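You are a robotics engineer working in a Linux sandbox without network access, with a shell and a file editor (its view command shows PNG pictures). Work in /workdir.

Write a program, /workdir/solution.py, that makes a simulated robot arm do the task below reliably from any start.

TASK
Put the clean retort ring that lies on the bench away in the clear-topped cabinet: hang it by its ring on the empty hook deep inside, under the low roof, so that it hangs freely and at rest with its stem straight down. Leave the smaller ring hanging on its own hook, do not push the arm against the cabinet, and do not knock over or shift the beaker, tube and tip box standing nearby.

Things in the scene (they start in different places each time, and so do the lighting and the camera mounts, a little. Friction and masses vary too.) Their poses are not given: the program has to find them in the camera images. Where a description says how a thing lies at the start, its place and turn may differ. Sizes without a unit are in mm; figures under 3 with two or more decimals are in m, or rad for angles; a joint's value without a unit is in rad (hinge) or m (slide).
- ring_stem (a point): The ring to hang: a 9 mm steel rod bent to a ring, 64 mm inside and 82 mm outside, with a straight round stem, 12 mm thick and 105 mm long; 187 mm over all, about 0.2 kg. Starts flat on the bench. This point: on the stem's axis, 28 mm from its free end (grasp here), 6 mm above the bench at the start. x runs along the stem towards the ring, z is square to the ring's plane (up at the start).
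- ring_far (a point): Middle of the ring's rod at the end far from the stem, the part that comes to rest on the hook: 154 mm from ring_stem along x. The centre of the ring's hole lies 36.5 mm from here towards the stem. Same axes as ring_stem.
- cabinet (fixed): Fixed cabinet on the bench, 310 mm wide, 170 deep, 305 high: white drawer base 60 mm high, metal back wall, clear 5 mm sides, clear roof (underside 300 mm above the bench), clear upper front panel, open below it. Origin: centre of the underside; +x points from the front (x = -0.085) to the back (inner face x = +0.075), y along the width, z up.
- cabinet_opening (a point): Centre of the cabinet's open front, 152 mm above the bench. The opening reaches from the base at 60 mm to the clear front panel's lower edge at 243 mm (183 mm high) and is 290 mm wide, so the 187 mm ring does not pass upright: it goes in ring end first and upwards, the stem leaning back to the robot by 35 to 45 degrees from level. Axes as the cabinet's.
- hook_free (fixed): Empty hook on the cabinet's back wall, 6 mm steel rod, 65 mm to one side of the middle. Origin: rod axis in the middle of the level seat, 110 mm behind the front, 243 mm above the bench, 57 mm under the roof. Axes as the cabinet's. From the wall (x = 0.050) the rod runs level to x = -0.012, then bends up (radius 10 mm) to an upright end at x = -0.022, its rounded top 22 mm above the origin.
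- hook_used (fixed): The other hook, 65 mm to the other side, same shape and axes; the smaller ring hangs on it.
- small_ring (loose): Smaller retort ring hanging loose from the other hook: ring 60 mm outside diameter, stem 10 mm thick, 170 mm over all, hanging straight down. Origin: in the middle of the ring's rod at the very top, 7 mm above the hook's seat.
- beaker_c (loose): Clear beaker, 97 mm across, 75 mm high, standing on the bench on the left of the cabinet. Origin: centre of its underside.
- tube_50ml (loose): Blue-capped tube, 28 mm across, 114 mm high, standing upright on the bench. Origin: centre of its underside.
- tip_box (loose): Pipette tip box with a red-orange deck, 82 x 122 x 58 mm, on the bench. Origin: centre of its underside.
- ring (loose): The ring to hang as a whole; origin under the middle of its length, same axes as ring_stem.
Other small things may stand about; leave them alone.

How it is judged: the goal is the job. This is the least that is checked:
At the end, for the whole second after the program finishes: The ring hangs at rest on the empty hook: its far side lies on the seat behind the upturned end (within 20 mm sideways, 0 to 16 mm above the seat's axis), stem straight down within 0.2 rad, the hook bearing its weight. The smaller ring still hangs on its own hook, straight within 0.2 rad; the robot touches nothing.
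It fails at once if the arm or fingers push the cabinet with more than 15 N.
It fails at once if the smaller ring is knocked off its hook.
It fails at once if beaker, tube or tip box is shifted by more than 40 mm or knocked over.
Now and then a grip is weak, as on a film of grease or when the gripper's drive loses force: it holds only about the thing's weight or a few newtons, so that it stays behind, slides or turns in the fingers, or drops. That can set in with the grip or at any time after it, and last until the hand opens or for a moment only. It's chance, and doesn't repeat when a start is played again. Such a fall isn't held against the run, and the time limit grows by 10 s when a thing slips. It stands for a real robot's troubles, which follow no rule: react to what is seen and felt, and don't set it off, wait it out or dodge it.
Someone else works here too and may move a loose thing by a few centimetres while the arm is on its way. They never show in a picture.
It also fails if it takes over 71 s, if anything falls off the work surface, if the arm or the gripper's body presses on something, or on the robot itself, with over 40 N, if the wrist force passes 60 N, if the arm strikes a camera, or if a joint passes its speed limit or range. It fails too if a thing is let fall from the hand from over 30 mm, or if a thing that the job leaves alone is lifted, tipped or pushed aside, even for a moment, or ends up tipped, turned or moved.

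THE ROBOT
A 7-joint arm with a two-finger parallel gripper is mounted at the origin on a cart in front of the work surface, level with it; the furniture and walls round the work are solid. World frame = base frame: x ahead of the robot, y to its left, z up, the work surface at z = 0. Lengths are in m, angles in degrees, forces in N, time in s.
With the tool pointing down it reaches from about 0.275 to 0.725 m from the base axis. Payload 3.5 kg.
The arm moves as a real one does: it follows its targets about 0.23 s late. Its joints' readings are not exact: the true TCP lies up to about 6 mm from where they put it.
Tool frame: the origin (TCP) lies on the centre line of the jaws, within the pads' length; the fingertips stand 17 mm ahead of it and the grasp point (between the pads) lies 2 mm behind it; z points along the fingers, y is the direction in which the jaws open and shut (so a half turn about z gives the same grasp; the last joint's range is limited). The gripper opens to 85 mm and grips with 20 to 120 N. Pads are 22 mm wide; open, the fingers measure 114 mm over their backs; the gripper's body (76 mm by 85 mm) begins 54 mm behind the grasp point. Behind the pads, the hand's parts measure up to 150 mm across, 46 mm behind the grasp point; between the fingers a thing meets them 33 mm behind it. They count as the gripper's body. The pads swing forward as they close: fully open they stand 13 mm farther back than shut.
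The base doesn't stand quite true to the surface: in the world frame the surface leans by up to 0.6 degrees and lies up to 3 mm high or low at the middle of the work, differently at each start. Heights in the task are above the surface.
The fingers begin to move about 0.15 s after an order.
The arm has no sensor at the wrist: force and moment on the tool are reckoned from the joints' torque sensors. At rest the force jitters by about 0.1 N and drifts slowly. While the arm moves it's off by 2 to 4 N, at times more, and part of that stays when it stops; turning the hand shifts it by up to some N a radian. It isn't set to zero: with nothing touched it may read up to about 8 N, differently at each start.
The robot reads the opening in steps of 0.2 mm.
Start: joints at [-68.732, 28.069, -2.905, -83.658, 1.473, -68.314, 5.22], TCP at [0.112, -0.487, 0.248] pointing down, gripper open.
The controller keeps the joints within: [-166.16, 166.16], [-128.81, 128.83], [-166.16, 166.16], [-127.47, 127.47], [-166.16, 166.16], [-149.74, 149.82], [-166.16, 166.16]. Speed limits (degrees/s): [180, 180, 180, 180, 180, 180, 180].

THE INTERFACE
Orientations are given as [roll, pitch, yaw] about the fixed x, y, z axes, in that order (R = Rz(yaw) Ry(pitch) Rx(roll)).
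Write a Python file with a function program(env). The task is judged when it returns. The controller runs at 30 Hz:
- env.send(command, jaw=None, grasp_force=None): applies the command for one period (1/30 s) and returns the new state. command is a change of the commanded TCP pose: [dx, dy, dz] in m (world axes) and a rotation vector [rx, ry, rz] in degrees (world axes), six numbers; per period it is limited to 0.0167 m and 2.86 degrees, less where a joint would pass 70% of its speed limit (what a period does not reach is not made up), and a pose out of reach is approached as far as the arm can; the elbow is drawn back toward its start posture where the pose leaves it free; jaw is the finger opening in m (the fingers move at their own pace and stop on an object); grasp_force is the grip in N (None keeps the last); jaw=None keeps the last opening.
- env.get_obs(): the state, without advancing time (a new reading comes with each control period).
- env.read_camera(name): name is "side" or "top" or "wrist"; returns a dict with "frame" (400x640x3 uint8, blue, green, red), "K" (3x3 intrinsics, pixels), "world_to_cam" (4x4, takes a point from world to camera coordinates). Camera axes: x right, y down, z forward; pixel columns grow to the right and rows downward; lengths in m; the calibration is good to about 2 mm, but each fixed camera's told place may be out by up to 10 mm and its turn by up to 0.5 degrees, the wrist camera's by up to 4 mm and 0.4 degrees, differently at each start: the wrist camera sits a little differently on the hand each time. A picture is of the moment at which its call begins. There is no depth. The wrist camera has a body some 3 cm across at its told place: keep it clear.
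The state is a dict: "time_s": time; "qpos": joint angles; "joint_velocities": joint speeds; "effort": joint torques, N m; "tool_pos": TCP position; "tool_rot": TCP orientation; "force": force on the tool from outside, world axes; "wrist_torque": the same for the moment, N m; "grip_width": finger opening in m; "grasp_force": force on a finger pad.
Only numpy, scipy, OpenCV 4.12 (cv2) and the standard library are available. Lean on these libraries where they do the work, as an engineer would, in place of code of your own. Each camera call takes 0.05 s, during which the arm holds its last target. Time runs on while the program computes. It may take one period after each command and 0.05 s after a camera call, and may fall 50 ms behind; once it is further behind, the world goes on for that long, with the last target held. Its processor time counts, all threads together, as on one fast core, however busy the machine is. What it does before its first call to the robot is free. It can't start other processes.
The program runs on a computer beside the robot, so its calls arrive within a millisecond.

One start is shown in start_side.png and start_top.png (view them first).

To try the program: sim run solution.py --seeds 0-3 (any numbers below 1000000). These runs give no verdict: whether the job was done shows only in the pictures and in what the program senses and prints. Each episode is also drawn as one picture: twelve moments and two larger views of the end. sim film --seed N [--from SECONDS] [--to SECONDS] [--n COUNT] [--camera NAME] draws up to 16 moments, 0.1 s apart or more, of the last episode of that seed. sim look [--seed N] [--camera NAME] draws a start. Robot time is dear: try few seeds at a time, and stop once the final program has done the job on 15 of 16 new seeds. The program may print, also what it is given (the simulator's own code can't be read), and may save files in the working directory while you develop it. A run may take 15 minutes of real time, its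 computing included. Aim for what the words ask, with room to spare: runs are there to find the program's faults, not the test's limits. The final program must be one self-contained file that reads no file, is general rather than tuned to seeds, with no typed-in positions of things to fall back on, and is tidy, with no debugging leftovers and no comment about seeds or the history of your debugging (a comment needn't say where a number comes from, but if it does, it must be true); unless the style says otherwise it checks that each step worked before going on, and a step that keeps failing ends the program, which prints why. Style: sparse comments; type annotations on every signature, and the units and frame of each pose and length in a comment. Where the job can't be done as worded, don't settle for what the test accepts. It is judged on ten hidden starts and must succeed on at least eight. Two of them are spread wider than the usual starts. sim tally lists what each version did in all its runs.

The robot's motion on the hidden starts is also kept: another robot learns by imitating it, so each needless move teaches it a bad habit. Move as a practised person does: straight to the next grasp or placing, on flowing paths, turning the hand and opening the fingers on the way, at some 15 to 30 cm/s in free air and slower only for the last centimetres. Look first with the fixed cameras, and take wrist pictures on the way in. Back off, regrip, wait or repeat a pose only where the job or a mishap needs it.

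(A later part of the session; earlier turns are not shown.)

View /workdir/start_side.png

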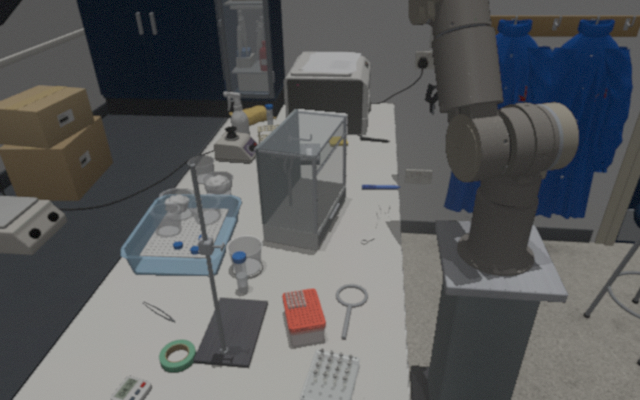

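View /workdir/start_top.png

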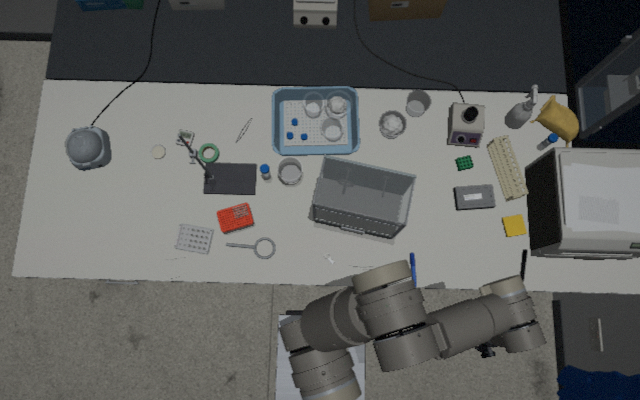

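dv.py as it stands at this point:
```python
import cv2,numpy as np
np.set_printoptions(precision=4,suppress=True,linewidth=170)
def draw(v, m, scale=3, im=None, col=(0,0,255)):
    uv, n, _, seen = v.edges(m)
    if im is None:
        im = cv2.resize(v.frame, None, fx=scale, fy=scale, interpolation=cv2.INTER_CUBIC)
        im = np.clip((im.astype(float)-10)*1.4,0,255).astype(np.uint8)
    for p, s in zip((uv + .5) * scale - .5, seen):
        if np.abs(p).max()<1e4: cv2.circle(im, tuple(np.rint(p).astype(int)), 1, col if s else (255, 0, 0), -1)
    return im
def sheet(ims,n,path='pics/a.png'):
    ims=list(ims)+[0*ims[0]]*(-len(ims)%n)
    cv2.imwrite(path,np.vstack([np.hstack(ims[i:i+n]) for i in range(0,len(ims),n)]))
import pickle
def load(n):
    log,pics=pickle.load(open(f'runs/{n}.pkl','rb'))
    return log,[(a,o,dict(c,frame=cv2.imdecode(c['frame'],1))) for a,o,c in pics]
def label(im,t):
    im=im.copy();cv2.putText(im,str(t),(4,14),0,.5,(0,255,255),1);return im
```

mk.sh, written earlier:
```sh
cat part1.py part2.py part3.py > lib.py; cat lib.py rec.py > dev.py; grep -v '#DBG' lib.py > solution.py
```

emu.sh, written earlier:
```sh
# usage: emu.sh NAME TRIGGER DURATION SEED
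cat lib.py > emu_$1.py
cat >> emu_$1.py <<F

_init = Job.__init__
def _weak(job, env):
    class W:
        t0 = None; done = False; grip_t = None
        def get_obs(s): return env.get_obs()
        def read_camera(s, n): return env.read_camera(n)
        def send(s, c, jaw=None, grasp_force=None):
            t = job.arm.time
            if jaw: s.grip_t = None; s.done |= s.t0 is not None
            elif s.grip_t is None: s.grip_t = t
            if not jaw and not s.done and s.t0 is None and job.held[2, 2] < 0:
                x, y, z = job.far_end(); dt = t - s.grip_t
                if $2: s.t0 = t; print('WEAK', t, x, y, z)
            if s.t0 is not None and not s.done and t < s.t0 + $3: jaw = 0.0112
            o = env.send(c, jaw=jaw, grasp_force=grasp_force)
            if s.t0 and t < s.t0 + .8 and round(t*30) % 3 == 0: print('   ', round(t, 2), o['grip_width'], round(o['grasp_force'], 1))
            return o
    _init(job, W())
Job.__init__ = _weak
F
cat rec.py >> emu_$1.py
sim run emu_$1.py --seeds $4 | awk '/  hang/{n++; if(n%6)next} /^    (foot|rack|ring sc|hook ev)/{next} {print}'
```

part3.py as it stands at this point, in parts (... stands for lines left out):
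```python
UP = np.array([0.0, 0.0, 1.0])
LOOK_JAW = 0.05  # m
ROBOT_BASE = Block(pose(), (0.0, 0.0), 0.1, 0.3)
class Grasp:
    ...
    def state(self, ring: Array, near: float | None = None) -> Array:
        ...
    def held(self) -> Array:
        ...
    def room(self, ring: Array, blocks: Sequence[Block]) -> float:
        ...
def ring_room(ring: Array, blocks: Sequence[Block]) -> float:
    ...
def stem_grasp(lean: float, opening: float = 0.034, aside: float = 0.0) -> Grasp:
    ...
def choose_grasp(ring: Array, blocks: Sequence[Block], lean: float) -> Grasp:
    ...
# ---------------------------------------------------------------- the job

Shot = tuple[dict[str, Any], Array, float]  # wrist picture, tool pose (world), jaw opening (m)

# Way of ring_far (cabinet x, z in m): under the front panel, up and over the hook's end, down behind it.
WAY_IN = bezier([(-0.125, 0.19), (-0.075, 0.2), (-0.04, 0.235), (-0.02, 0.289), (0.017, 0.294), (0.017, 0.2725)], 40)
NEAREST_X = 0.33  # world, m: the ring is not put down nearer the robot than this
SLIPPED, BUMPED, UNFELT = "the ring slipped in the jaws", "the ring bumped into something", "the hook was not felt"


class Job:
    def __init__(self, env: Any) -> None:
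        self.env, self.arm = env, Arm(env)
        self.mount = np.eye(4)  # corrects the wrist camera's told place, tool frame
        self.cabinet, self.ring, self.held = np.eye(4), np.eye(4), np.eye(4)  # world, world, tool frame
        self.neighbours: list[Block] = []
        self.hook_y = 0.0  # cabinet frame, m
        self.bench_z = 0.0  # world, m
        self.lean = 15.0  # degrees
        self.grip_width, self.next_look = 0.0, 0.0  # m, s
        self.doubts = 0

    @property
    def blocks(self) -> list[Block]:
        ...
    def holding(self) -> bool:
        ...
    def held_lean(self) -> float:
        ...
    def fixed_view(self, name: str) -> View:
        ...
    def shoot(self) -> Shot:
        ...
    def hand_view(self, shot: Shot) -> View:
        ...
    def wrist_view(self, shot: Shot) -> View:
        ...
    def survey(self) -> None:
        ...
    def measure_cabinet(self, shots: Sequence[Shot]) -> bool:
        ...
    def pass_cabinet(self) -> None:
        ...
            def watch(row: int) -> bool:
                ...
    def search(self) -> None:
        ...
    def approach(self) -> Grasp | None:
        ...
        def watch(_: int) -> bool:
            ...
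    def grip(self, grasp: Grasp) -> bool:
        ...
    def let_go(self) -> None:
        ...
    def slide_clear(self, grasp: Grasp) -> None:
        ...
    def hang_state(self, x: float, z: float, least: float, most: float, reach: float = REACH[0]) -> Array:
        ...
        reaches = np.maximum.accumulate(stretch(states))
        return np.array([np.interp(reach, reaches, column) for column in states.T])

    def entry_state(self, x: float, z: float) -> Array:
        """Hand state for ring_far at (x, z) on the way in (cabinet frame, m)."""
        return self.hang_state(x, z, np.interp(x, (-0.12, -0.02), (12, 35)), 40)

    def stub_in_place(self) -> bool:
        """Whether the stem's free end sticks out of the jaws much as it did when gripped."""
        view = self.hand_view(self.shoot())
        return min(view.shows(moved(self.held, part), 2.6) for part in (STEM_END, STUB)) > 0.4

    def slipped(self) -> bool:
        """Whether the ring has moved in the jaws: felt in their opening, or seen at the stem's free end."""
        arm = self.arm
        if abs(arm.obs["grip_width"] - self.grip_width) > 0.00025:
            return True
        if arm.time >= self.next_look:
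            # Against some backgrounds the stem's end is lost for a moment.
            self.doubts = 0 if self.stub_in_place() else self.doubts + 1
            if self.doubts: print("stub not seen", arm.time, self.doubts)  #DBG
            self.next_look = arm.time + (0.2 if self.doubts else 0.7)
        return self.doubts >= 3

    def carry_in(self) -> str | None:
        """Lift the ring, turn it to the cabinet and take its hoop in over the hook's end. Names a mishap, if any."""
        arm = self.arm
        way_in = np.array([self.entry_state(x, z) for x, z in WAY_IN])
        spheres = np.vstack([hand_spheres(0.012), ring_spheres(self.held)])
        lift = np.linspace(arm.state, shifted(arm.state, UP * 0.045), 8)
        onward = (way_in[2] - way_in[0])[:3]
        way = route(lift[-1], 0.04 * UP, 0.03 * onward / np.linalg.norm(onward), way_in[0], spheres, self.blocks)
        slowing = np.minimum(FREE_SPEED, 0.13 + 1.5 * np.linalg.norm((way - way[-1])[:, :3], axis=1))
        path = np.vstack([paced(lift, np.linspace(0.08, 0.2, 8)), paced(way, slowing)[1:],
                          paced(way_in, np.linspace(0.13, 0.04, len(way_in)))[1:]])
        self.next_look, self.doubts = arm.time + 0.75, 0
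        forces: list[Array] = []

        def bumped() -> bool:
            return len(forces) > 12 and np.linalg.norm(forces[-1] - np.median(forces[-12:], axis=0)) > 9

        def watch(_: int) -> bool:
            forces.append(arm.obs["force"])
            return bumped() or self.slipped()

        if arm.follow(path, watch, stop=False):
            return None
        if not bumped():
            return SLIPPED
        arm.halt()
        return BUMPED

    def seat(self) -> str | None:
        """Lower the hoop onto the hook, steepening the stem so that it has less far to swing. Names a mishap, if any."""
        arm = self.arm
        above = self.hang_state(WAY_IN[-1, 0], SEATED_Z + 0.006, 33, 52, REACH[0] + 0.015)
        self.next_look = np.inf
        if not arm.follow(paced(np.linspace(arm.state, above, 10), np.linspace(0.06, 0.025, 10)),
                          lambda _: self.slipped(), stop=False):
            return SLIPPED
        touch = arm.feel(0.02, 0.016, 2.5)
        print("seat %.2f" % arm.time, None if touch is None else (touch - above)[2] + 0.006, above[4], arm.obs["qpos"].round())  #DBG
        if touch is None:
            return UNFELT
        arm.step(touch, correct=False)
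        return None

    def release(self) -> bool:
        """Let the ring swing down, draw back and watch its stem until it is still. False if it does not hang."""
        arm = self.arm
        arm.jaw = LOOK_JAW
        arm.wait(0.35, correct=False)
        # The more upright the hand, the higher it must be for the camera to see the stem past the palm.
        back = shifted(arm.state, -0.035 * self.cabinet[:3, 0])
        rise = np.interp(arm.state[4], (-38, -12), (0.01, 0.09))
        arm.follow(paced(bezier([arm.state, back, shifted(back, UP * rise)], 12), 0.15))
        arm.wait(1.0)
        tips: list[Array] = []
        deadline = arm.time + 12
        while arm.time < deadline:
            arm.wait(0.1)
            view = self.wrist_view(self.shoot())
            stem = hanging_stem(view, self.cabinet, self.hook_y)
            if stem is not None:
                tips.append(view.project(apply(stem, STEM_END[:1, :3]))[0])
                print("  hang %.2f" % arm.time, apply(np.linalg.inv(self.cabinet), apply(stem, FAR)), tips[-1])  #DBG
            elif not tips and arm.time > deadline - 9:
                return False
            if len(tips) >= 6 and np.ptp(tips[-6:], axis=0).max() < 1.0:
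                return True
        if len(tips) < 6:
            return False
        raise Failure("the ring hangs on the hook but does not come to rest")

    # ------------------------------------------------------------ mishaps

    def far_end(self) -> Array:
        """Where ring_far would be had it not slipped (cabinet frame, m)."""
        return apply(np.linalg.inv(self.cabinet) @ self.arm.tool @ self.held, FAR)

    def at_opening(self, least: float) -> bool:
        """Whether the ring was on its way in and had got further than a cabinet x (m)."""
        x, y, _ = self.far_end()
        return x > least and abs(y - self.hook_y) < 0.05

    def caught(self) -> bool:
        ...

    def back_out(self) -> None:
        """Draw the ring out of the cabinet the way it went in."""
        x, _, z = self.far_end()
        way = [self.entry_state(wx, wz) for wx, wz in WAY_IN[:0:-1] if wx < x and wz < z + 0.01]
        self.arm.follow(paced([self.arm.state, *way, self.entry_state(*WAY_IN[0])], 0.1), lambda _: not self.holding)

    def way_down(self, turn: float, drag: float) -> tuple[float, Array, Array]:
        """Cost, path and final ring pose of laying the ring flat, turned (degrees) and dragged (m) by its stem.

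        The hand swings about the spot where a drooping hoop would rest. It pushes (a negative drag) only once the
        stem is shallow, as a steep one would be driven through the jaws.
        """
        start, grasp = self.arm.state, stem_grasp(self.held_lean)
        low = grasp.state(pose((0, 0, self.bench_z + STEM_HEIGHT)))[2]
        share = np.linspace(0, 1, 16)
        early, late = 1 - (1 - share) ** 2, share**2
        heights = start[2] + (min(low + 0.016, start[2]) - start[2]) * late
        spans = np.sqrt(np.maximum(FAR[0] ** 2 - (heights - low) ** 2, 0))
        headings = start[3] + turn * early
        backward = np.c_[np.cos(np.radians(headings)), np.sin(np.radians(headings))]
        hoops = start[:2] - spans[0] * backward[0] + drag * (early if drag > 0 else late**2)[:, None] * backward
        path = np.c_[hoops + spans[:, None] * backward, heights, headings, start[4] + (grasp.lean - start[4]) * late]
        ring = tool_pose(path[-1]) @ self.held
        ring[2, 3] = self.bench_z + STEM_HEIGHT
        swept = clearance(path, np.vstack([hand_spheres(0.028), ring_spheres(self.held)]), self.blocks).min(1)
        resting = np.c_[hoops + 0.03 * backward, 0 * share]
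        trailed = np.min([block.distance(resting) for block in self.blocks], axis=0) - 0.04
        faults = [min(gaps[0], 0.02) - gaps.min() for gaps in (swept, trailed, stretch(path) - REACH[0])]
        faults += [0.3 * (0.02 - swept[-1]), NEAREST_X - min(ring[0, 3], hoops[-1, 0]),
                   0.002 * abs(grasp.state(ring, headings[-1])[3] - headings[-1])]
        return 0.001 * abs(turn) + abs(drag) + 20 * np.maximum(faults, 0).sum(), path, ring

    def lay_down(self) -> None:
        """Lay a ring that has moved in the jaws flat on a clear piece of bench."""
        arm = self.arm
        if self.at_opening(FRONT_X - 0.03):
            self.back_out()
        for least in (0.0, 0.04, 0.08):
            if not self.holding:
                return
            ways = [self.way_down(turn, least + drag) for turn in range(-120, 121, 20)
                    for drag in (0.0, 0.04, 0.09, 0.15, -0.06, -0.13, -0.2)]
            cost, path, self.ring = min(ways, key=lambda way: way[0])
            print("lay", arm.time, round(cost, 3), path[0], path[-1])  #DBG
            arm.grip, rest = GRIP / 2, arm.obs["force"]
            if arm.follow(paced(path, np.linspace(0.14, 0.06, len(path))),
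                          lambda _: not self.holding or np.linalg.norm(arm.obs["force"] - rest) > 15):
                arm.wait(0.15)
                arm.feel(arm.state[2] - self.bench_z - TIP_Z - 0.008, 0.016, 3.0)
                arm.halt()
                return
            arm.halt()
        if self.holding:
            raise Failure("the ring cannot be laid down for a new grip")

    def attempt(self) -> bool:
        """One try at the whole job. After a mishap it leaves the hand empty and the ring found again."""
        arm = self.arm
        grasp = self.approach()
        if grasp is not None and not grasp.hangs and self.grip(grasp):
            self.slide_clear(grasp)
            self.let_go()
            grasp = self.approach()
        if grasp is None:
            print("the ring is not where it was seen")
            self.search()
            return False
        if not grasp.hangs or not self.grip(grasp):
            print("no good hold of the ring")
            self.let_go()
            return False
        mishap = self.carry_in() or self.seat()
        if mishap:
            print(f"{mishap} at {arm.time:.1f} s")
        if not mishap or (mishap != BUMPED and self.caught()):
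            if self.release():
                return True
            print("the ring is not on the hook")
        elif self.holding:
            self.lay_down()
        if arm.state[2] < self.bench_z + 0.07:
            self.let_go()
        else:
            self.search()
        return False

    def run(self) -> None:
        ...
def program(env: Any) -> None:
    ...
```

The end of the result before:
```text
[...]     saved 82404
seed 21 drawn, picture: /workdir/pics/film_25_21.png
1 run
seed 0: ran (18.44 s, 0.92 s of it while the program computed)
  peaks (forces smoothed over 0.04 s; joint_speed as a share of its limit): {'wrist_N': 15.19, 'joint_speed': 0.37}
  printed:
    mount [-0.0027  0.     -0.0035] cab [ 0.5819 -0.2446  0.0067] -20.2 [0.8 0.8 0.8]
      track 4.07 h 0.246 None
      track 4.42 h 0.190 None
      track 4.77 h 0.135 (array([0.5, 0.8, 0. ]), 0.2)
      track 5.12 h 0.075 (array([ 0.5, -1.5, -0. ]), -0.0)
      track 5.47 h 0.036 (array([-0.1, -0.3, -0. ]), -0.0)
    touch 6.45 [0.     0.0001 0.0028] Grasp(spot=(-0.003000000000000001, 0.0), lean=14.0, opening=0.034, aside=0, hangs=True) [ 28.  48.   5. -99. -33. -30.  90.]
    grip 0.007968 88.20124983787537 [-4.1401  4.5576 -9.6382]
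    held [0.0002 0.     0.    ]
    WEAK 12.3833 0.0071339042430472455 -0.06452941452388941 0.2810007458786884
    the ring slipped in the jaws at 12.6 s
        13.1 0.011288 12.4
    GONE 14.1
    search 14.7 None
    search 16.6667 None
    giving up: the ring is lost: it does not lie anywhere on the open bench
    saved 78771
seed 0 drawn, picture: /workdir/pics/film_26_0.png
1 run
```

```bash
cd /workdir && python3 - <<'E'
from dv import *
log,pics=load(78771)
for o,c,j in log[::2]:
    if 12.2<o['time_s']<14.8: print(round(o['time_s'],2),o['tool_pos'],o['tool_rot'].round(),o['grip_width'],round(o['grasp_force'],1),o['force'].round(1),j)
print([(a,round(o['time_s'],2)) for a,o,c in pics if o['time_s']>12])
sheet([label(c['frame'],round(o['time_s'],2)) for a,o,c in pics if o['time_s']>11.8][:9],3)
E
```

View /workdir/pics/a.png

```text
12.22 [ 0.44   -0.2657  0.1979] [-180.   26.  160.] 0.007968 88.3 [ 5.3 -8.9 -6.5] 0.0
12.28 [ 0.4427 -0.2667  0.1989] [-180.   26.  160.] 0.007968 88.3 [ 4.  -8.8 -5.8] 0.0
12.35 [ 0.4465 -0.2671  0.1994] [-180.   26.  160.] 0.007968 88.3 [ 4.5 -7.9 -4.6] 0.0
12.42 [ 0.45   -0.268   0.1992] [-180.   26.  160.] 0.007968 88.3 [ 4.1 -9.  -5.4] 0.0112
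12.48 [ 0.4525 -0.2686  0.1978] [-180.   26.  160.] 0.007968 88.3 [ 6.5 -9.1 -4.6] 0.0112
12.55 [ 0.4542 -0.2691  0.1957] [180.  26. 160.] 0.009462 49.5 [ 6.3 -8.6 -4.6] 0.0112
12.62 [ 0.4556 -0.27    0.1937] [180.  26. 160.] 0.011288 12.5 [ 5.6 -8.5 -4.7] 0.0112
12.68 [ 0.4575 -0.2712  0.1927] [-180.   26.  160.] 0.011288 12.3 [ 6.1 -9.2 -4.6] 0.0112
12.75 [ 0.4584 -0.2716  0.1919] [-180.   26.  160.] 0.011288 12.3 [ 6.5 -8.3 -3.2] 0.0112
12.82 [ 0.4585 -0.2718  0.1912] [-180.   26.  160.] 0.011288 12.4 [ 8.1 -8.6 -2.6] 0.0112
12.88 [ 0.4582 -0.2718  0.1903] [-180.   26.  160.] 0.011288 12.4 [ 8.1 -9.1 -2. ] 0.0112
12.95 [ 0.4581 -0.2718  0.1896] [-180.   26.  160.] 0.011288 12.4 [  8.5 -10.   -1.6] 0.0112
13.07 [ 0.4579 -0.2716  0.1892] [-180.   26.  160.] 0.011288 12.4 [  8.9 -10.1  -1.3] 0.0112
13.13 [ 0.4578 -0.2715  0.1894] [-180.   26.  160.] 0.011288 12.4 [  8.7 -10.   -1.5] 0.0112
13.2 [ 0.4576 -0.2716  0.1899] [-180.   26.  160.] 0.011288 12.4 [ 8.2 -9.7 -2.2] 0.0112
13.27 [ 0.457  -0.2715  0.1907] [-180.   26.  160.] 0.011288 12.4 [  8.5 -10.9  -3.1] 0.0112
13.33 [ 0.456  -0.2705  0.1921] [180.  26. 160.] 0.011288 12.4 [  6.3 -10.9  -4. ] 0.0112
13.4 [ 0.4549 -0.2698  0.195 ] [180.  26. 160.] 0.011288 12.4 [ 4.9 -9.7 -5.3] 0.0112
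13.47 [ 0.4526 -0.2693  0.1981] [180.  26. 160.] 0.011288 12.3 [  6.4 -10.1  -4.6] 0.0112
13.53 [ 0.4476 -0.2674  0.1989] [180.  26. 160.] 0.011288 12.3 [ 6.6 -8.6 -4.2] 0.0112
13.6 [ 0.4421 -0.2659  0.1981] [-180.   26.  160.] 0.011288 12.3 [  8.  -10.7  -3.4] 0.0112
13.67 [ 0.4368 -0.2643  0.1962] [-180.   26.  160.] 0.011288 12.3 [  8.1 -10.5  -3.2] 0.0112
13.73 [ 0.4323 -0.2625  0.1931] [-180.   26.  160.] 0.011288 12.4 [ 11.1 -11.3  -2. ] 0.0112
13.8 [ 0.4309 -0.2619  0.1912] [-180.   27.  160.] 0.011288 12.4 [ 21.8 -14.    4.8] 0.0112
13.87 [ 0.4271 -0.2603  0.1873] [-180.   27.  160.] 0.011288 12.2 [ 17.1 -13.    3.4] 0.0112
13.93 [ 0.4222 -0.2583  0.1825] [-180.   27.  160.] 0.011288 12.0 [ 16.3 -14.2   2.7] 0.0112
14.0 [ 0.417  -0.2564  0.1774] [-180.   26.  160.] 0.011288 10.6 [ 17.3 -12.6   3.1] 0.0112
14.07 [ 0.4112 -0.2541  0.1724] [-180.   26.  160.] 0.011288 7.3 [ 14.8 -12.7   1.6] 0.0112
14.13 [ 0.4038 -0.2505  0.1672] [180.  25. 160.] 0.011288 0.0 [ 6.  -9.3 -3.5] 0.0112
14.2 [ 0.3974 -0.2474  0.1637] [180.  24. 160.] 0.011122 0.0 [  6.8 -10.   -3.1] 0.0
14.27 [ 0.3913 -0.2456  0.1609] [180.  23. 160.] 0.011122 0.0 [ 5.8 -9.5 -3.4] 0.0
14.33 [ 0.3857 -0.244   0.1587] [180.  22. 160.] 0.005312 0.0 [  6.7 -10.5  -3.8] 0.0
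14.4 [ 0.3801 -0.2419  0.1563] [180.  21. 160.] 0.000166 0.0 [  7.6 -11.2  -3.1] 0.05
14.47 [ 0.3742 -0.2395  0.1543] [180.  20. 160.] 0.0 0.0 [  7.4 -10.7  -3.9] 0.05
14.53 [ 0.3686 -0.2371  0.1536] [180.  19. 160.] 0.001328 0.0 [  6.5 -10.2  -4. ] 0.05
14.6 [ 0.3648 -0.2358  0.1549] [180.  19. 160.] 0.01079 0.0 [  6.3 -10.3  -5.4] 0.05
14.67 [ 0.3642 -0.2359  0.1575] [180.  18. 160.] 0.02075 0.0 [ 6.8 -9.5 -5.4] 0.05
[('wrist', 12.95), ('top', 14.7), ('side', 14.75), ('wrist', 14.8), ('top', 16.67), ('side', 16.72), ('wrist', 16.77)]
```

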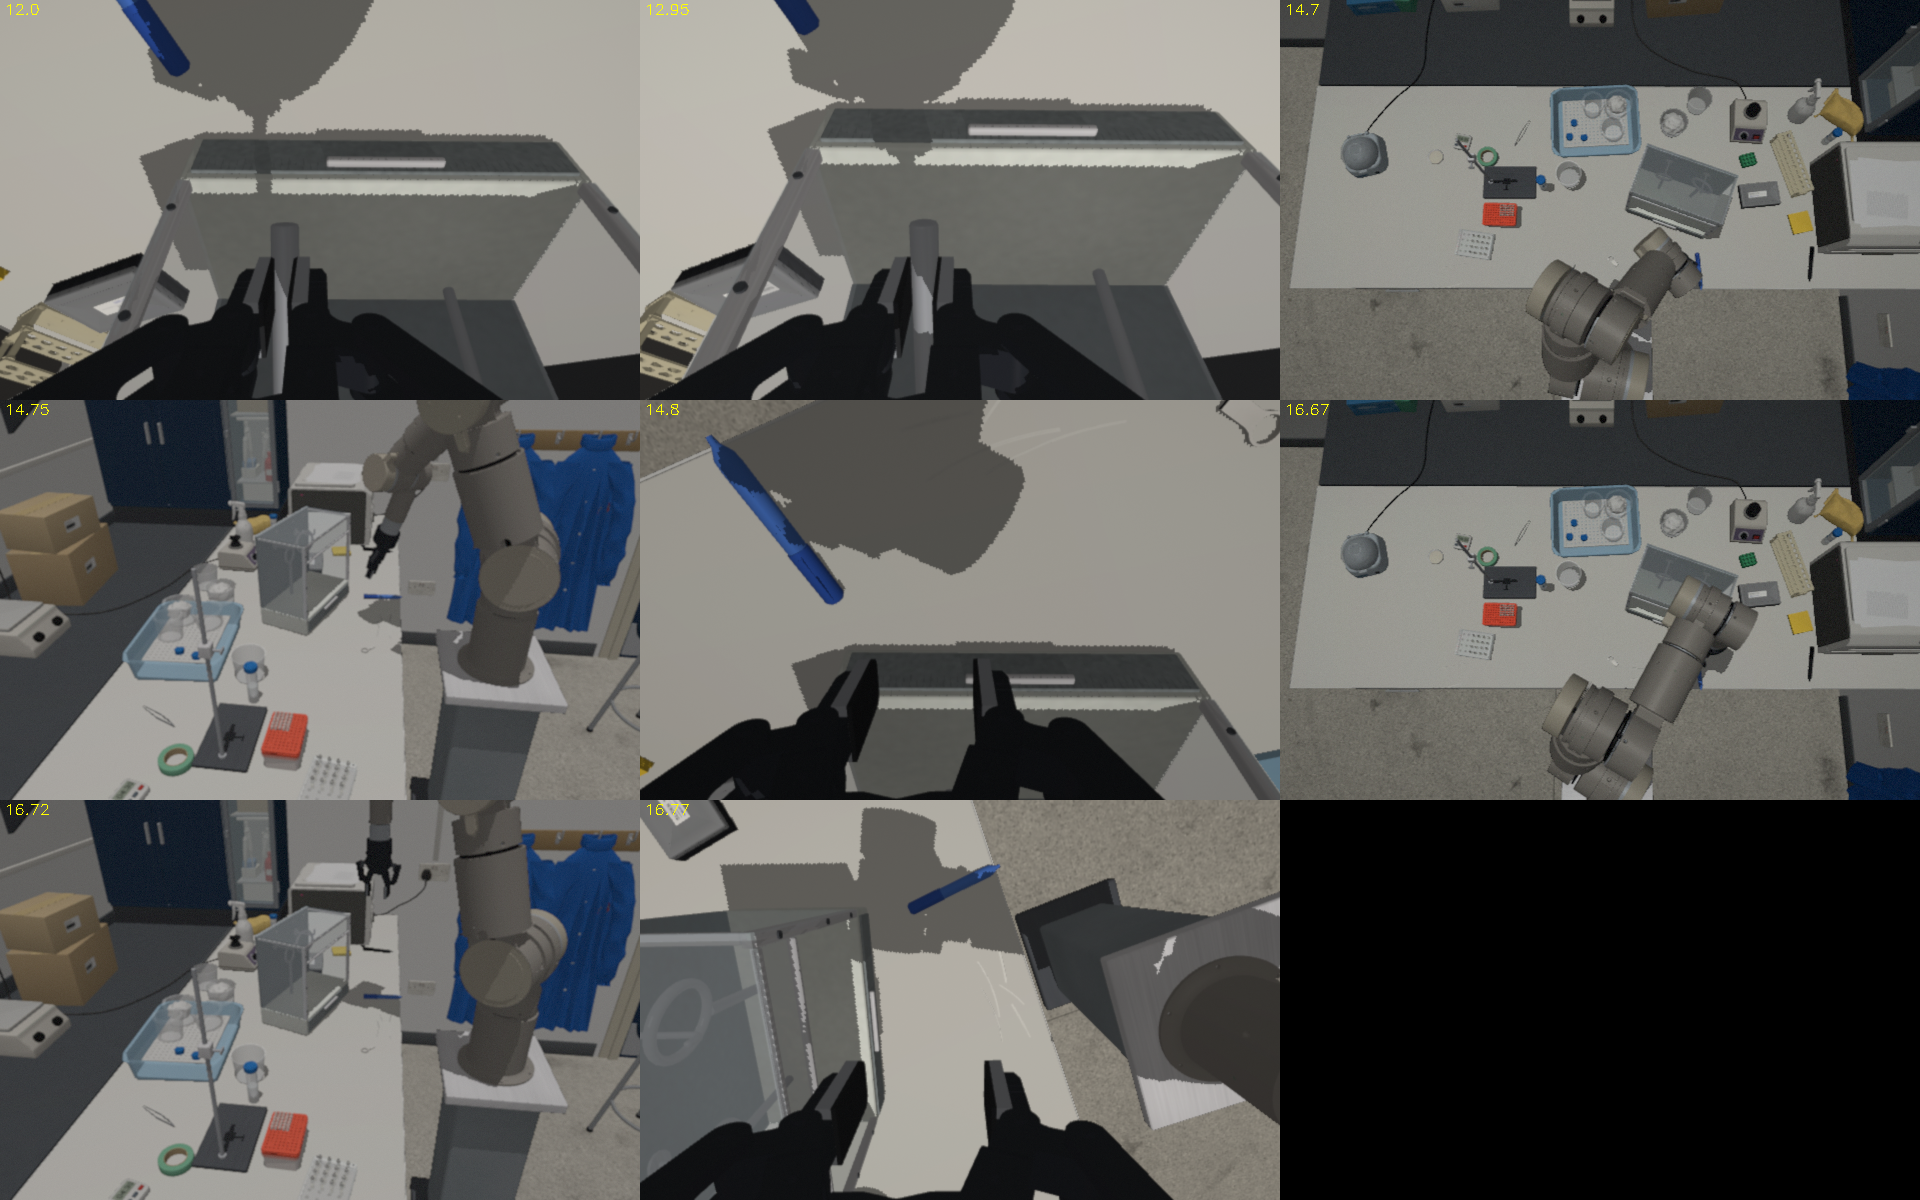

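```bash
cd /workdir && python3 - <<'E'
s=open('part3.py').read()
a=s.index("    def at_opening("); b=s.index("    def way_down(")
s=s[:a]+'''    def back_out(self) -> bool:
        """Draw the ring out of the cabinet the way it went in. True if the hook may have caught it after all."""
        arm = self.arm
        x, y, _ = self.far_end()
        if x < FRONT_X - 0.03 or abs(y - self.hook_y) > 0.05:
            return False
        arm.wait(0.3, correct=False)
        x, _, z = self.far_end()
        way = [point for point in WAY_IN[:0:-1] if point[0] < x and point[1] < z + 0.01] + [WAY_IN[0]]
        speeds = np.interp([x] + [wx for wx, _ in way], (-0.07, -0.04), (0.12, 0.04))

        def snagged(_: int) -> bool:
            pull = (arm.obs["force"] - self.free_force) @ self.cabinet[:3, 0]
            return not self.holding or (self.far_end()[0] > -0.02 and pull > 8)

        if arm.follow(paced([arm.state] + [self.entry_state(*point) for point in way], speeds), snagged):
            return False
        arm.halt()
        return x > -0.02

'''+s[b:]
s=s.replace('''        if self.at_opening(FRONT_X - 0.03):
            self.back_out()
''','')
s=s.replace("if not mishap or (mishap != BUMPED and self.caught()):","if not mishap or self.back_out():")
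s=s.replace('''SLIPPED, BUMPED, UNFELT = "the ring slipped in the jaws", "the ring bumped into something", "the hook was not felt"\n''','')
s=s.replace('''            return len(forces) > 12 and np.linalg.norm(forces[-1] - np.median(forces[-12:], axis=0)) > 9
''','''            return np.linalg.norm(arm.obs["force"] - self.free_force) > 9
''')
s=s.replace('''            forces.append(arm.obs["force"])
            return bumped() or self.slipped()''','''            forces.append(arm.obs["force"])
            self.free_force = np.median(forces[-12:], axis=0)
            return (len(forces) > 12 and bumped()) or self.slipped()''')
s=s.replace('''        if not bumped():
            return SLIPPED
        arm.halt()
        return BUMPED''','''        if not bumped():
            return "the ring slipped in the jaws"
        arm.halt()
        return "the ring bumped into something"''')
s=s.replace("return SLIPPED",'return "the ring slipped in the jaws"').replace("return UNFELT",'return "the hook was not felt"')
s=s.replace("        self.doubts = 0\n","        self.doubts = 0\n        self.free_force = np.zeros(3)  # what the arm reads with nothing touched: world, N\n",1)
s=s.replace('''    def stub_in_place(self)''','''    def seat_state(self, above: float) -> Array:
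        """Hand state with the hoop a height (m) above its seat, and the stem as steep as can be."""
        return self.hang_state(WAY_IN[-1, 0], SEATED_Z + above, 33, 52, REACH[0] + 0.015)

    def stub_in_place(self)''')
s=s.replace("above = self.hang_state(WAY_IN[-1, 0], SEATED_Z + 0.006, 33, 52, REACH[0] + 0.015)","above = self.seat_state(0.006)")
s=s.replace('''        back = shifted(arm.state, -0.035 * self.cabinet[:3, 0])
        rise = np.interp(arm.state[4],''','''        back = shifted(self.seat_state(-0.004), -0.035 * self.cabinet[:3, 0])
        rise = np.interp(back[4],''')
open('part3.py','w').write(s)
E
sh mk.sh; sh emu.sh b "x > -0.05 and abs(y) < .1" 99 20 > b.log & sh emu.sh c "x > 0.006 and abs(y) < .1" 99 0 > c.log & sh emu.sh d "dt > 0.85" 99 3 > d.log & wait; cat b.log c.log d.log
```

```text
seed 20: ran (38.03 s, 1.4 s of it while the program computed)
  peaks (forces smoothed over 0.04 s; joint_speed as a share of its limit): {'wrist_N': 31.05, 'joint_speed': 0.4}; upsets: ['ring was moved 26 mm at 4.3 s']
  printed:
    mount [-0.0003 -0.0011 -0.004 ] cab [ 0.5576 -0.2348  0.0057] -6.7 [0.84 0.84 0.84]
      track 4.31 h 0.232 (array([-9.3, -2.7, -0.7]), -0.7)
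      track 4.66 h 0.190 (array([-21.5,  16.6,  -0.5]), 0.0)
      track 5.03 h 0.156 (array([-0.5,  0.9,  0. ]), -0.1)
      track 5.38 h 0.119 (array([-0.8,  0.8, -0. ]), 0.1)
      track 5.72 h 0.073 (array([-0.5,  0.3, -0. ]), -0.0)
      track 6.08 h 0.036 (array([-0.1, -0. , -0. ]), -0.1)
    touch 7.42 [ 0.      0.     -0.0024] Grasp(spot=(-0.004643788296225703, 0.0), lean=15.6437882962257, opening=0.034, aside=0, hangs=True) [  22.   45.   11.  -98.    9.  -44. -121.]
    grip 0.007968 88.73377254232764 [ 12.6436 -10.8233   0.2732]
    held [0.0007 0.     0.    ]
    WEAK 14.175 -0.048052984695949263 0.06360663462723264 0.23750152053291695
        14.21 0.007968 88.2
        14.31 0.009462 48.7
    the ring slipped in the jaws at 14.3 s
        14.41 0.011288 12.5
        14.51 0.011288 12.4
        14.61 0.011288 10.4
    GONE 14.675
        14.71 0.011122 0.0
        14.81 0.011122 0.0
        14.91 0.00083 0.0
    search 15.375 None
    search 17.375 (array([ 0.3661, -0.1561,  0.0034]), -8.000000000000025)
      track 18.55 h 0.284 (array([40.7, 16.7,  1.8]), 13.4)
      track 18.92 h 0.219 (array([-20.1,  -2.5,   0.8]), -5.4)
      track 19.28 h 0.161 None
      track 19.67 h 0.095 None
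      track 20.02 h 0.047 (array([-16.5,  -4.2,   0. ]), -7.9)
      track 20.38 h 0.032 (array([-0.1, -0.1,  0. ]), -0.2)
      track 20.73 h 0.026 (array([-0.1, -0.4,  0. ]), -0.9)
    touch 21.51 [0.     0.0001 0.0042] Grasp(spot=(0.0, 0.0), lean=-10.0, opening=0.028, aside=0.0, hangs=False) [  -9.   41.  -10. -118.   34.  -14.  140.]
    grip 0.00913 91.06643431819975 [13.8105 -9.0877 11.6667]
      track 24.27 h 0.042 (array([-9.3,  3.2, -0. ]), 1.3)
      track 24.65 h 0.070 (array([ 1.1, -0.1, -0. ]), 0.2)
      track 25.00 h 0.041 (array([ 1.7,  0.8, -0. ]), -0.1)
    touch 26.75 [-0.0002 -0.0001 -0.008 ] Grasp(spot=(-0.004643788296225703, 0.0), lean=15.6437882962257, opening=0.034, aside=0, hangs=True) [  -1.   52.  -22. -107.   22.  -41.  152.]
    grip 0.007968 88.16756844520569 [12.6437 -7.9981 -1.9566]
    held [ 0.0007 -0.      0.    ]
    seat 31.97 -0.0021855662676980078 -24.9232178777369 [  -5.   24.  -13. -114.   28.  -20.  146.]
      hang 34.92 [0.0345 0.0659 0.2507] [307.73   276.3583]
      hang 35.82 [0.0303 0.0661 0.2506] [307.5361 273.276 ]
    the ring hangs at rest on its hook
    saved 45969
seed 20 drawn, picture: /workdir/pics/film_28_20.png
1 run
seed 0: ran (18.42 s, 0.62 s of it while the program computed)
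  peaks (forces smoothed over 0.04 s; joint_speed as a share of its limit): {'wrist_N': 15.16, 'joint_speed': 0.37}
  printed:
    mount [-0.0027  0.     -0.0035] cab [ 0.5819 -0.2445  0.0068] -20.2 [0.8 0.8 0.8]
      track 4.03 h 0.246 None
      track 4.38 h 0.190 None
      track 4.73 h 0.135 (array([0.4, 0.7, 0. ]), 0.1)
      track 5.08 h 0.075 (array([ 0.4, -1.5, -0. ]), -0.1)
      track 5.43 h 0.036 (array([-0.1, -0.3, -0. ]), 0.1)
    touch 6.42 [0.     0.0001 0.0028] Grasp(spot=(-0.003000000000000001, 0.0), lean=14.0, opening=0.034, aside=0, hangs=True) [ 28.  48.   5. -99. -33. -30.  90.]
    grip 0.007968 88.20277333259583 [-4.0966  4.5165 -9.7002]
    held [0.0002 0.     0.    ]
    WEAK 12.35 0.007123985289890139 -0.06452973257819229 0.2810015625930219
    the ring slipped in the jaws at 12.5 s
      hang 16.90 [ 0.0328 -0.0686  0.2507] [311.6731 272.547 ]
    the ring hangs at rest on its hook
    saved 75636
seed 0 drawn, picture: /workdir/pics/film_29_0.png
1 run
seed 3: ran (26.87 s, 0.91 s of it while the program computed)
  peaks (forces smoothed over 0.04 s; joint_speed as a share of its limit): {'wrist_N': 18.97, 'joint_speed': 0.7}; upsets: ['ring was moved 25 mm at 4.3 s']
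  printed:
    mount [-0.0002 -0.0011 -0.0036] cab [ 0.5724 -0.2282  0.0032] -9.7 [0.81 0.81 0.81]
      track 3.91 h 0.263 None
      track 4.26 h 0.206 None
      track 4.61 h 0.157 (array([-12.4,  25.5,  -0. ]), -1.2)
      track 4.98 h 0.111 None
      track 5.33 h 0.063 (array([-0.7,  0. , -0. ]), 0.1)
      track 5.68 h 0.030 (array([-0.3, -0.2, -0. ]), -0.0)
    touch 7.20 [ 0.0001  0.     -0.0056] Grasp(spot=(-0.003000000000000001, 0.0), lean=14.0, opening=0.034, aside=0, hangs=True) [  29.   48.    1. -101.  -11.  -44.  159.]
    grip 0.007968 88.14162969589233 [ 3.0752 -1.6548 -0.6722]
    held [-0.0003  0.      0.    ]
    WEAK 8.05 -0.16231956688931362 0.46630438876756175 -0.002136339207456096
    the ring slipped in the jaws at 8.2 s
    lay 8.2167 0.0 [   0.414     0.1273    0.0592 -121.2127   14.    ] [   0.4112    0.1226    0.0315 -121.2127   14.    ]
        8.39 0.011288 12.4
        8.49 0.011288 12.4
        8.59 0.011288 12.4
        8.69 0.011288 12.4
        8.79 0.011288 12.3
      track 10.82 h 0.048 (array([ 0.1,  0.3, -0. ]), 0.2)
      track 11.18 h 0.053 (array([ 0.1,  0.1, -0. ]), -0.0)
      track 11.53 h 0.021 (array([-0.3, -0.2, -0. ]), -0.2)
    touch 12.47 [ 0.0003  0.0002 -0.    ] Grasp(spot=(-0.003000000000000001, 0.0), lean=14.0, opening=0.034, aside=0, hangs=True) [ 33.  50.  -6. -98.  -4. -44. 153.]
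    grip 0.007968 89.48177815140298 [ 3.8477 -2.152   4.7357]
    held [-0.0003  0.      0.    ]
    seat 20.02 -0.006986774658643146 -37.05721605132071 [ -49.   26.   12. -115.   62.  -14.   93.]
      hang 22.81 [ 0.0166 -0.0655  0.2502] [305.6261 264.0739]
      hang 23.71 [ 0.0177 -0.0657  0.2502] [304.8854 264.7497]
      hang 24.61 [ 0.014  -0.0655  0.2501] [305.231  262.5463]
    the ring hangs at rest on its hook
    saved 50028
seed 3 drawn, picture: /workdir/pics/film_27_3.png
1 run
```

```bash
cd /workdir && sim film --seed 20 --camera side --from 14.2 --to 28 --n 16 >/dev/null; ls -t pics | head -3; python3 - <<'E'
from dv import *
log,pics=load(45969)
sheet([label(c['frame'],round(o['time_s'],2)) for a,o,c in pics if o['time_s']>14.5 and a!='top'][1:13],3)
E
```

View /workdir/pics/a.png

```text
part_6_20.png
film_28_20.png
film_27_3.png
```

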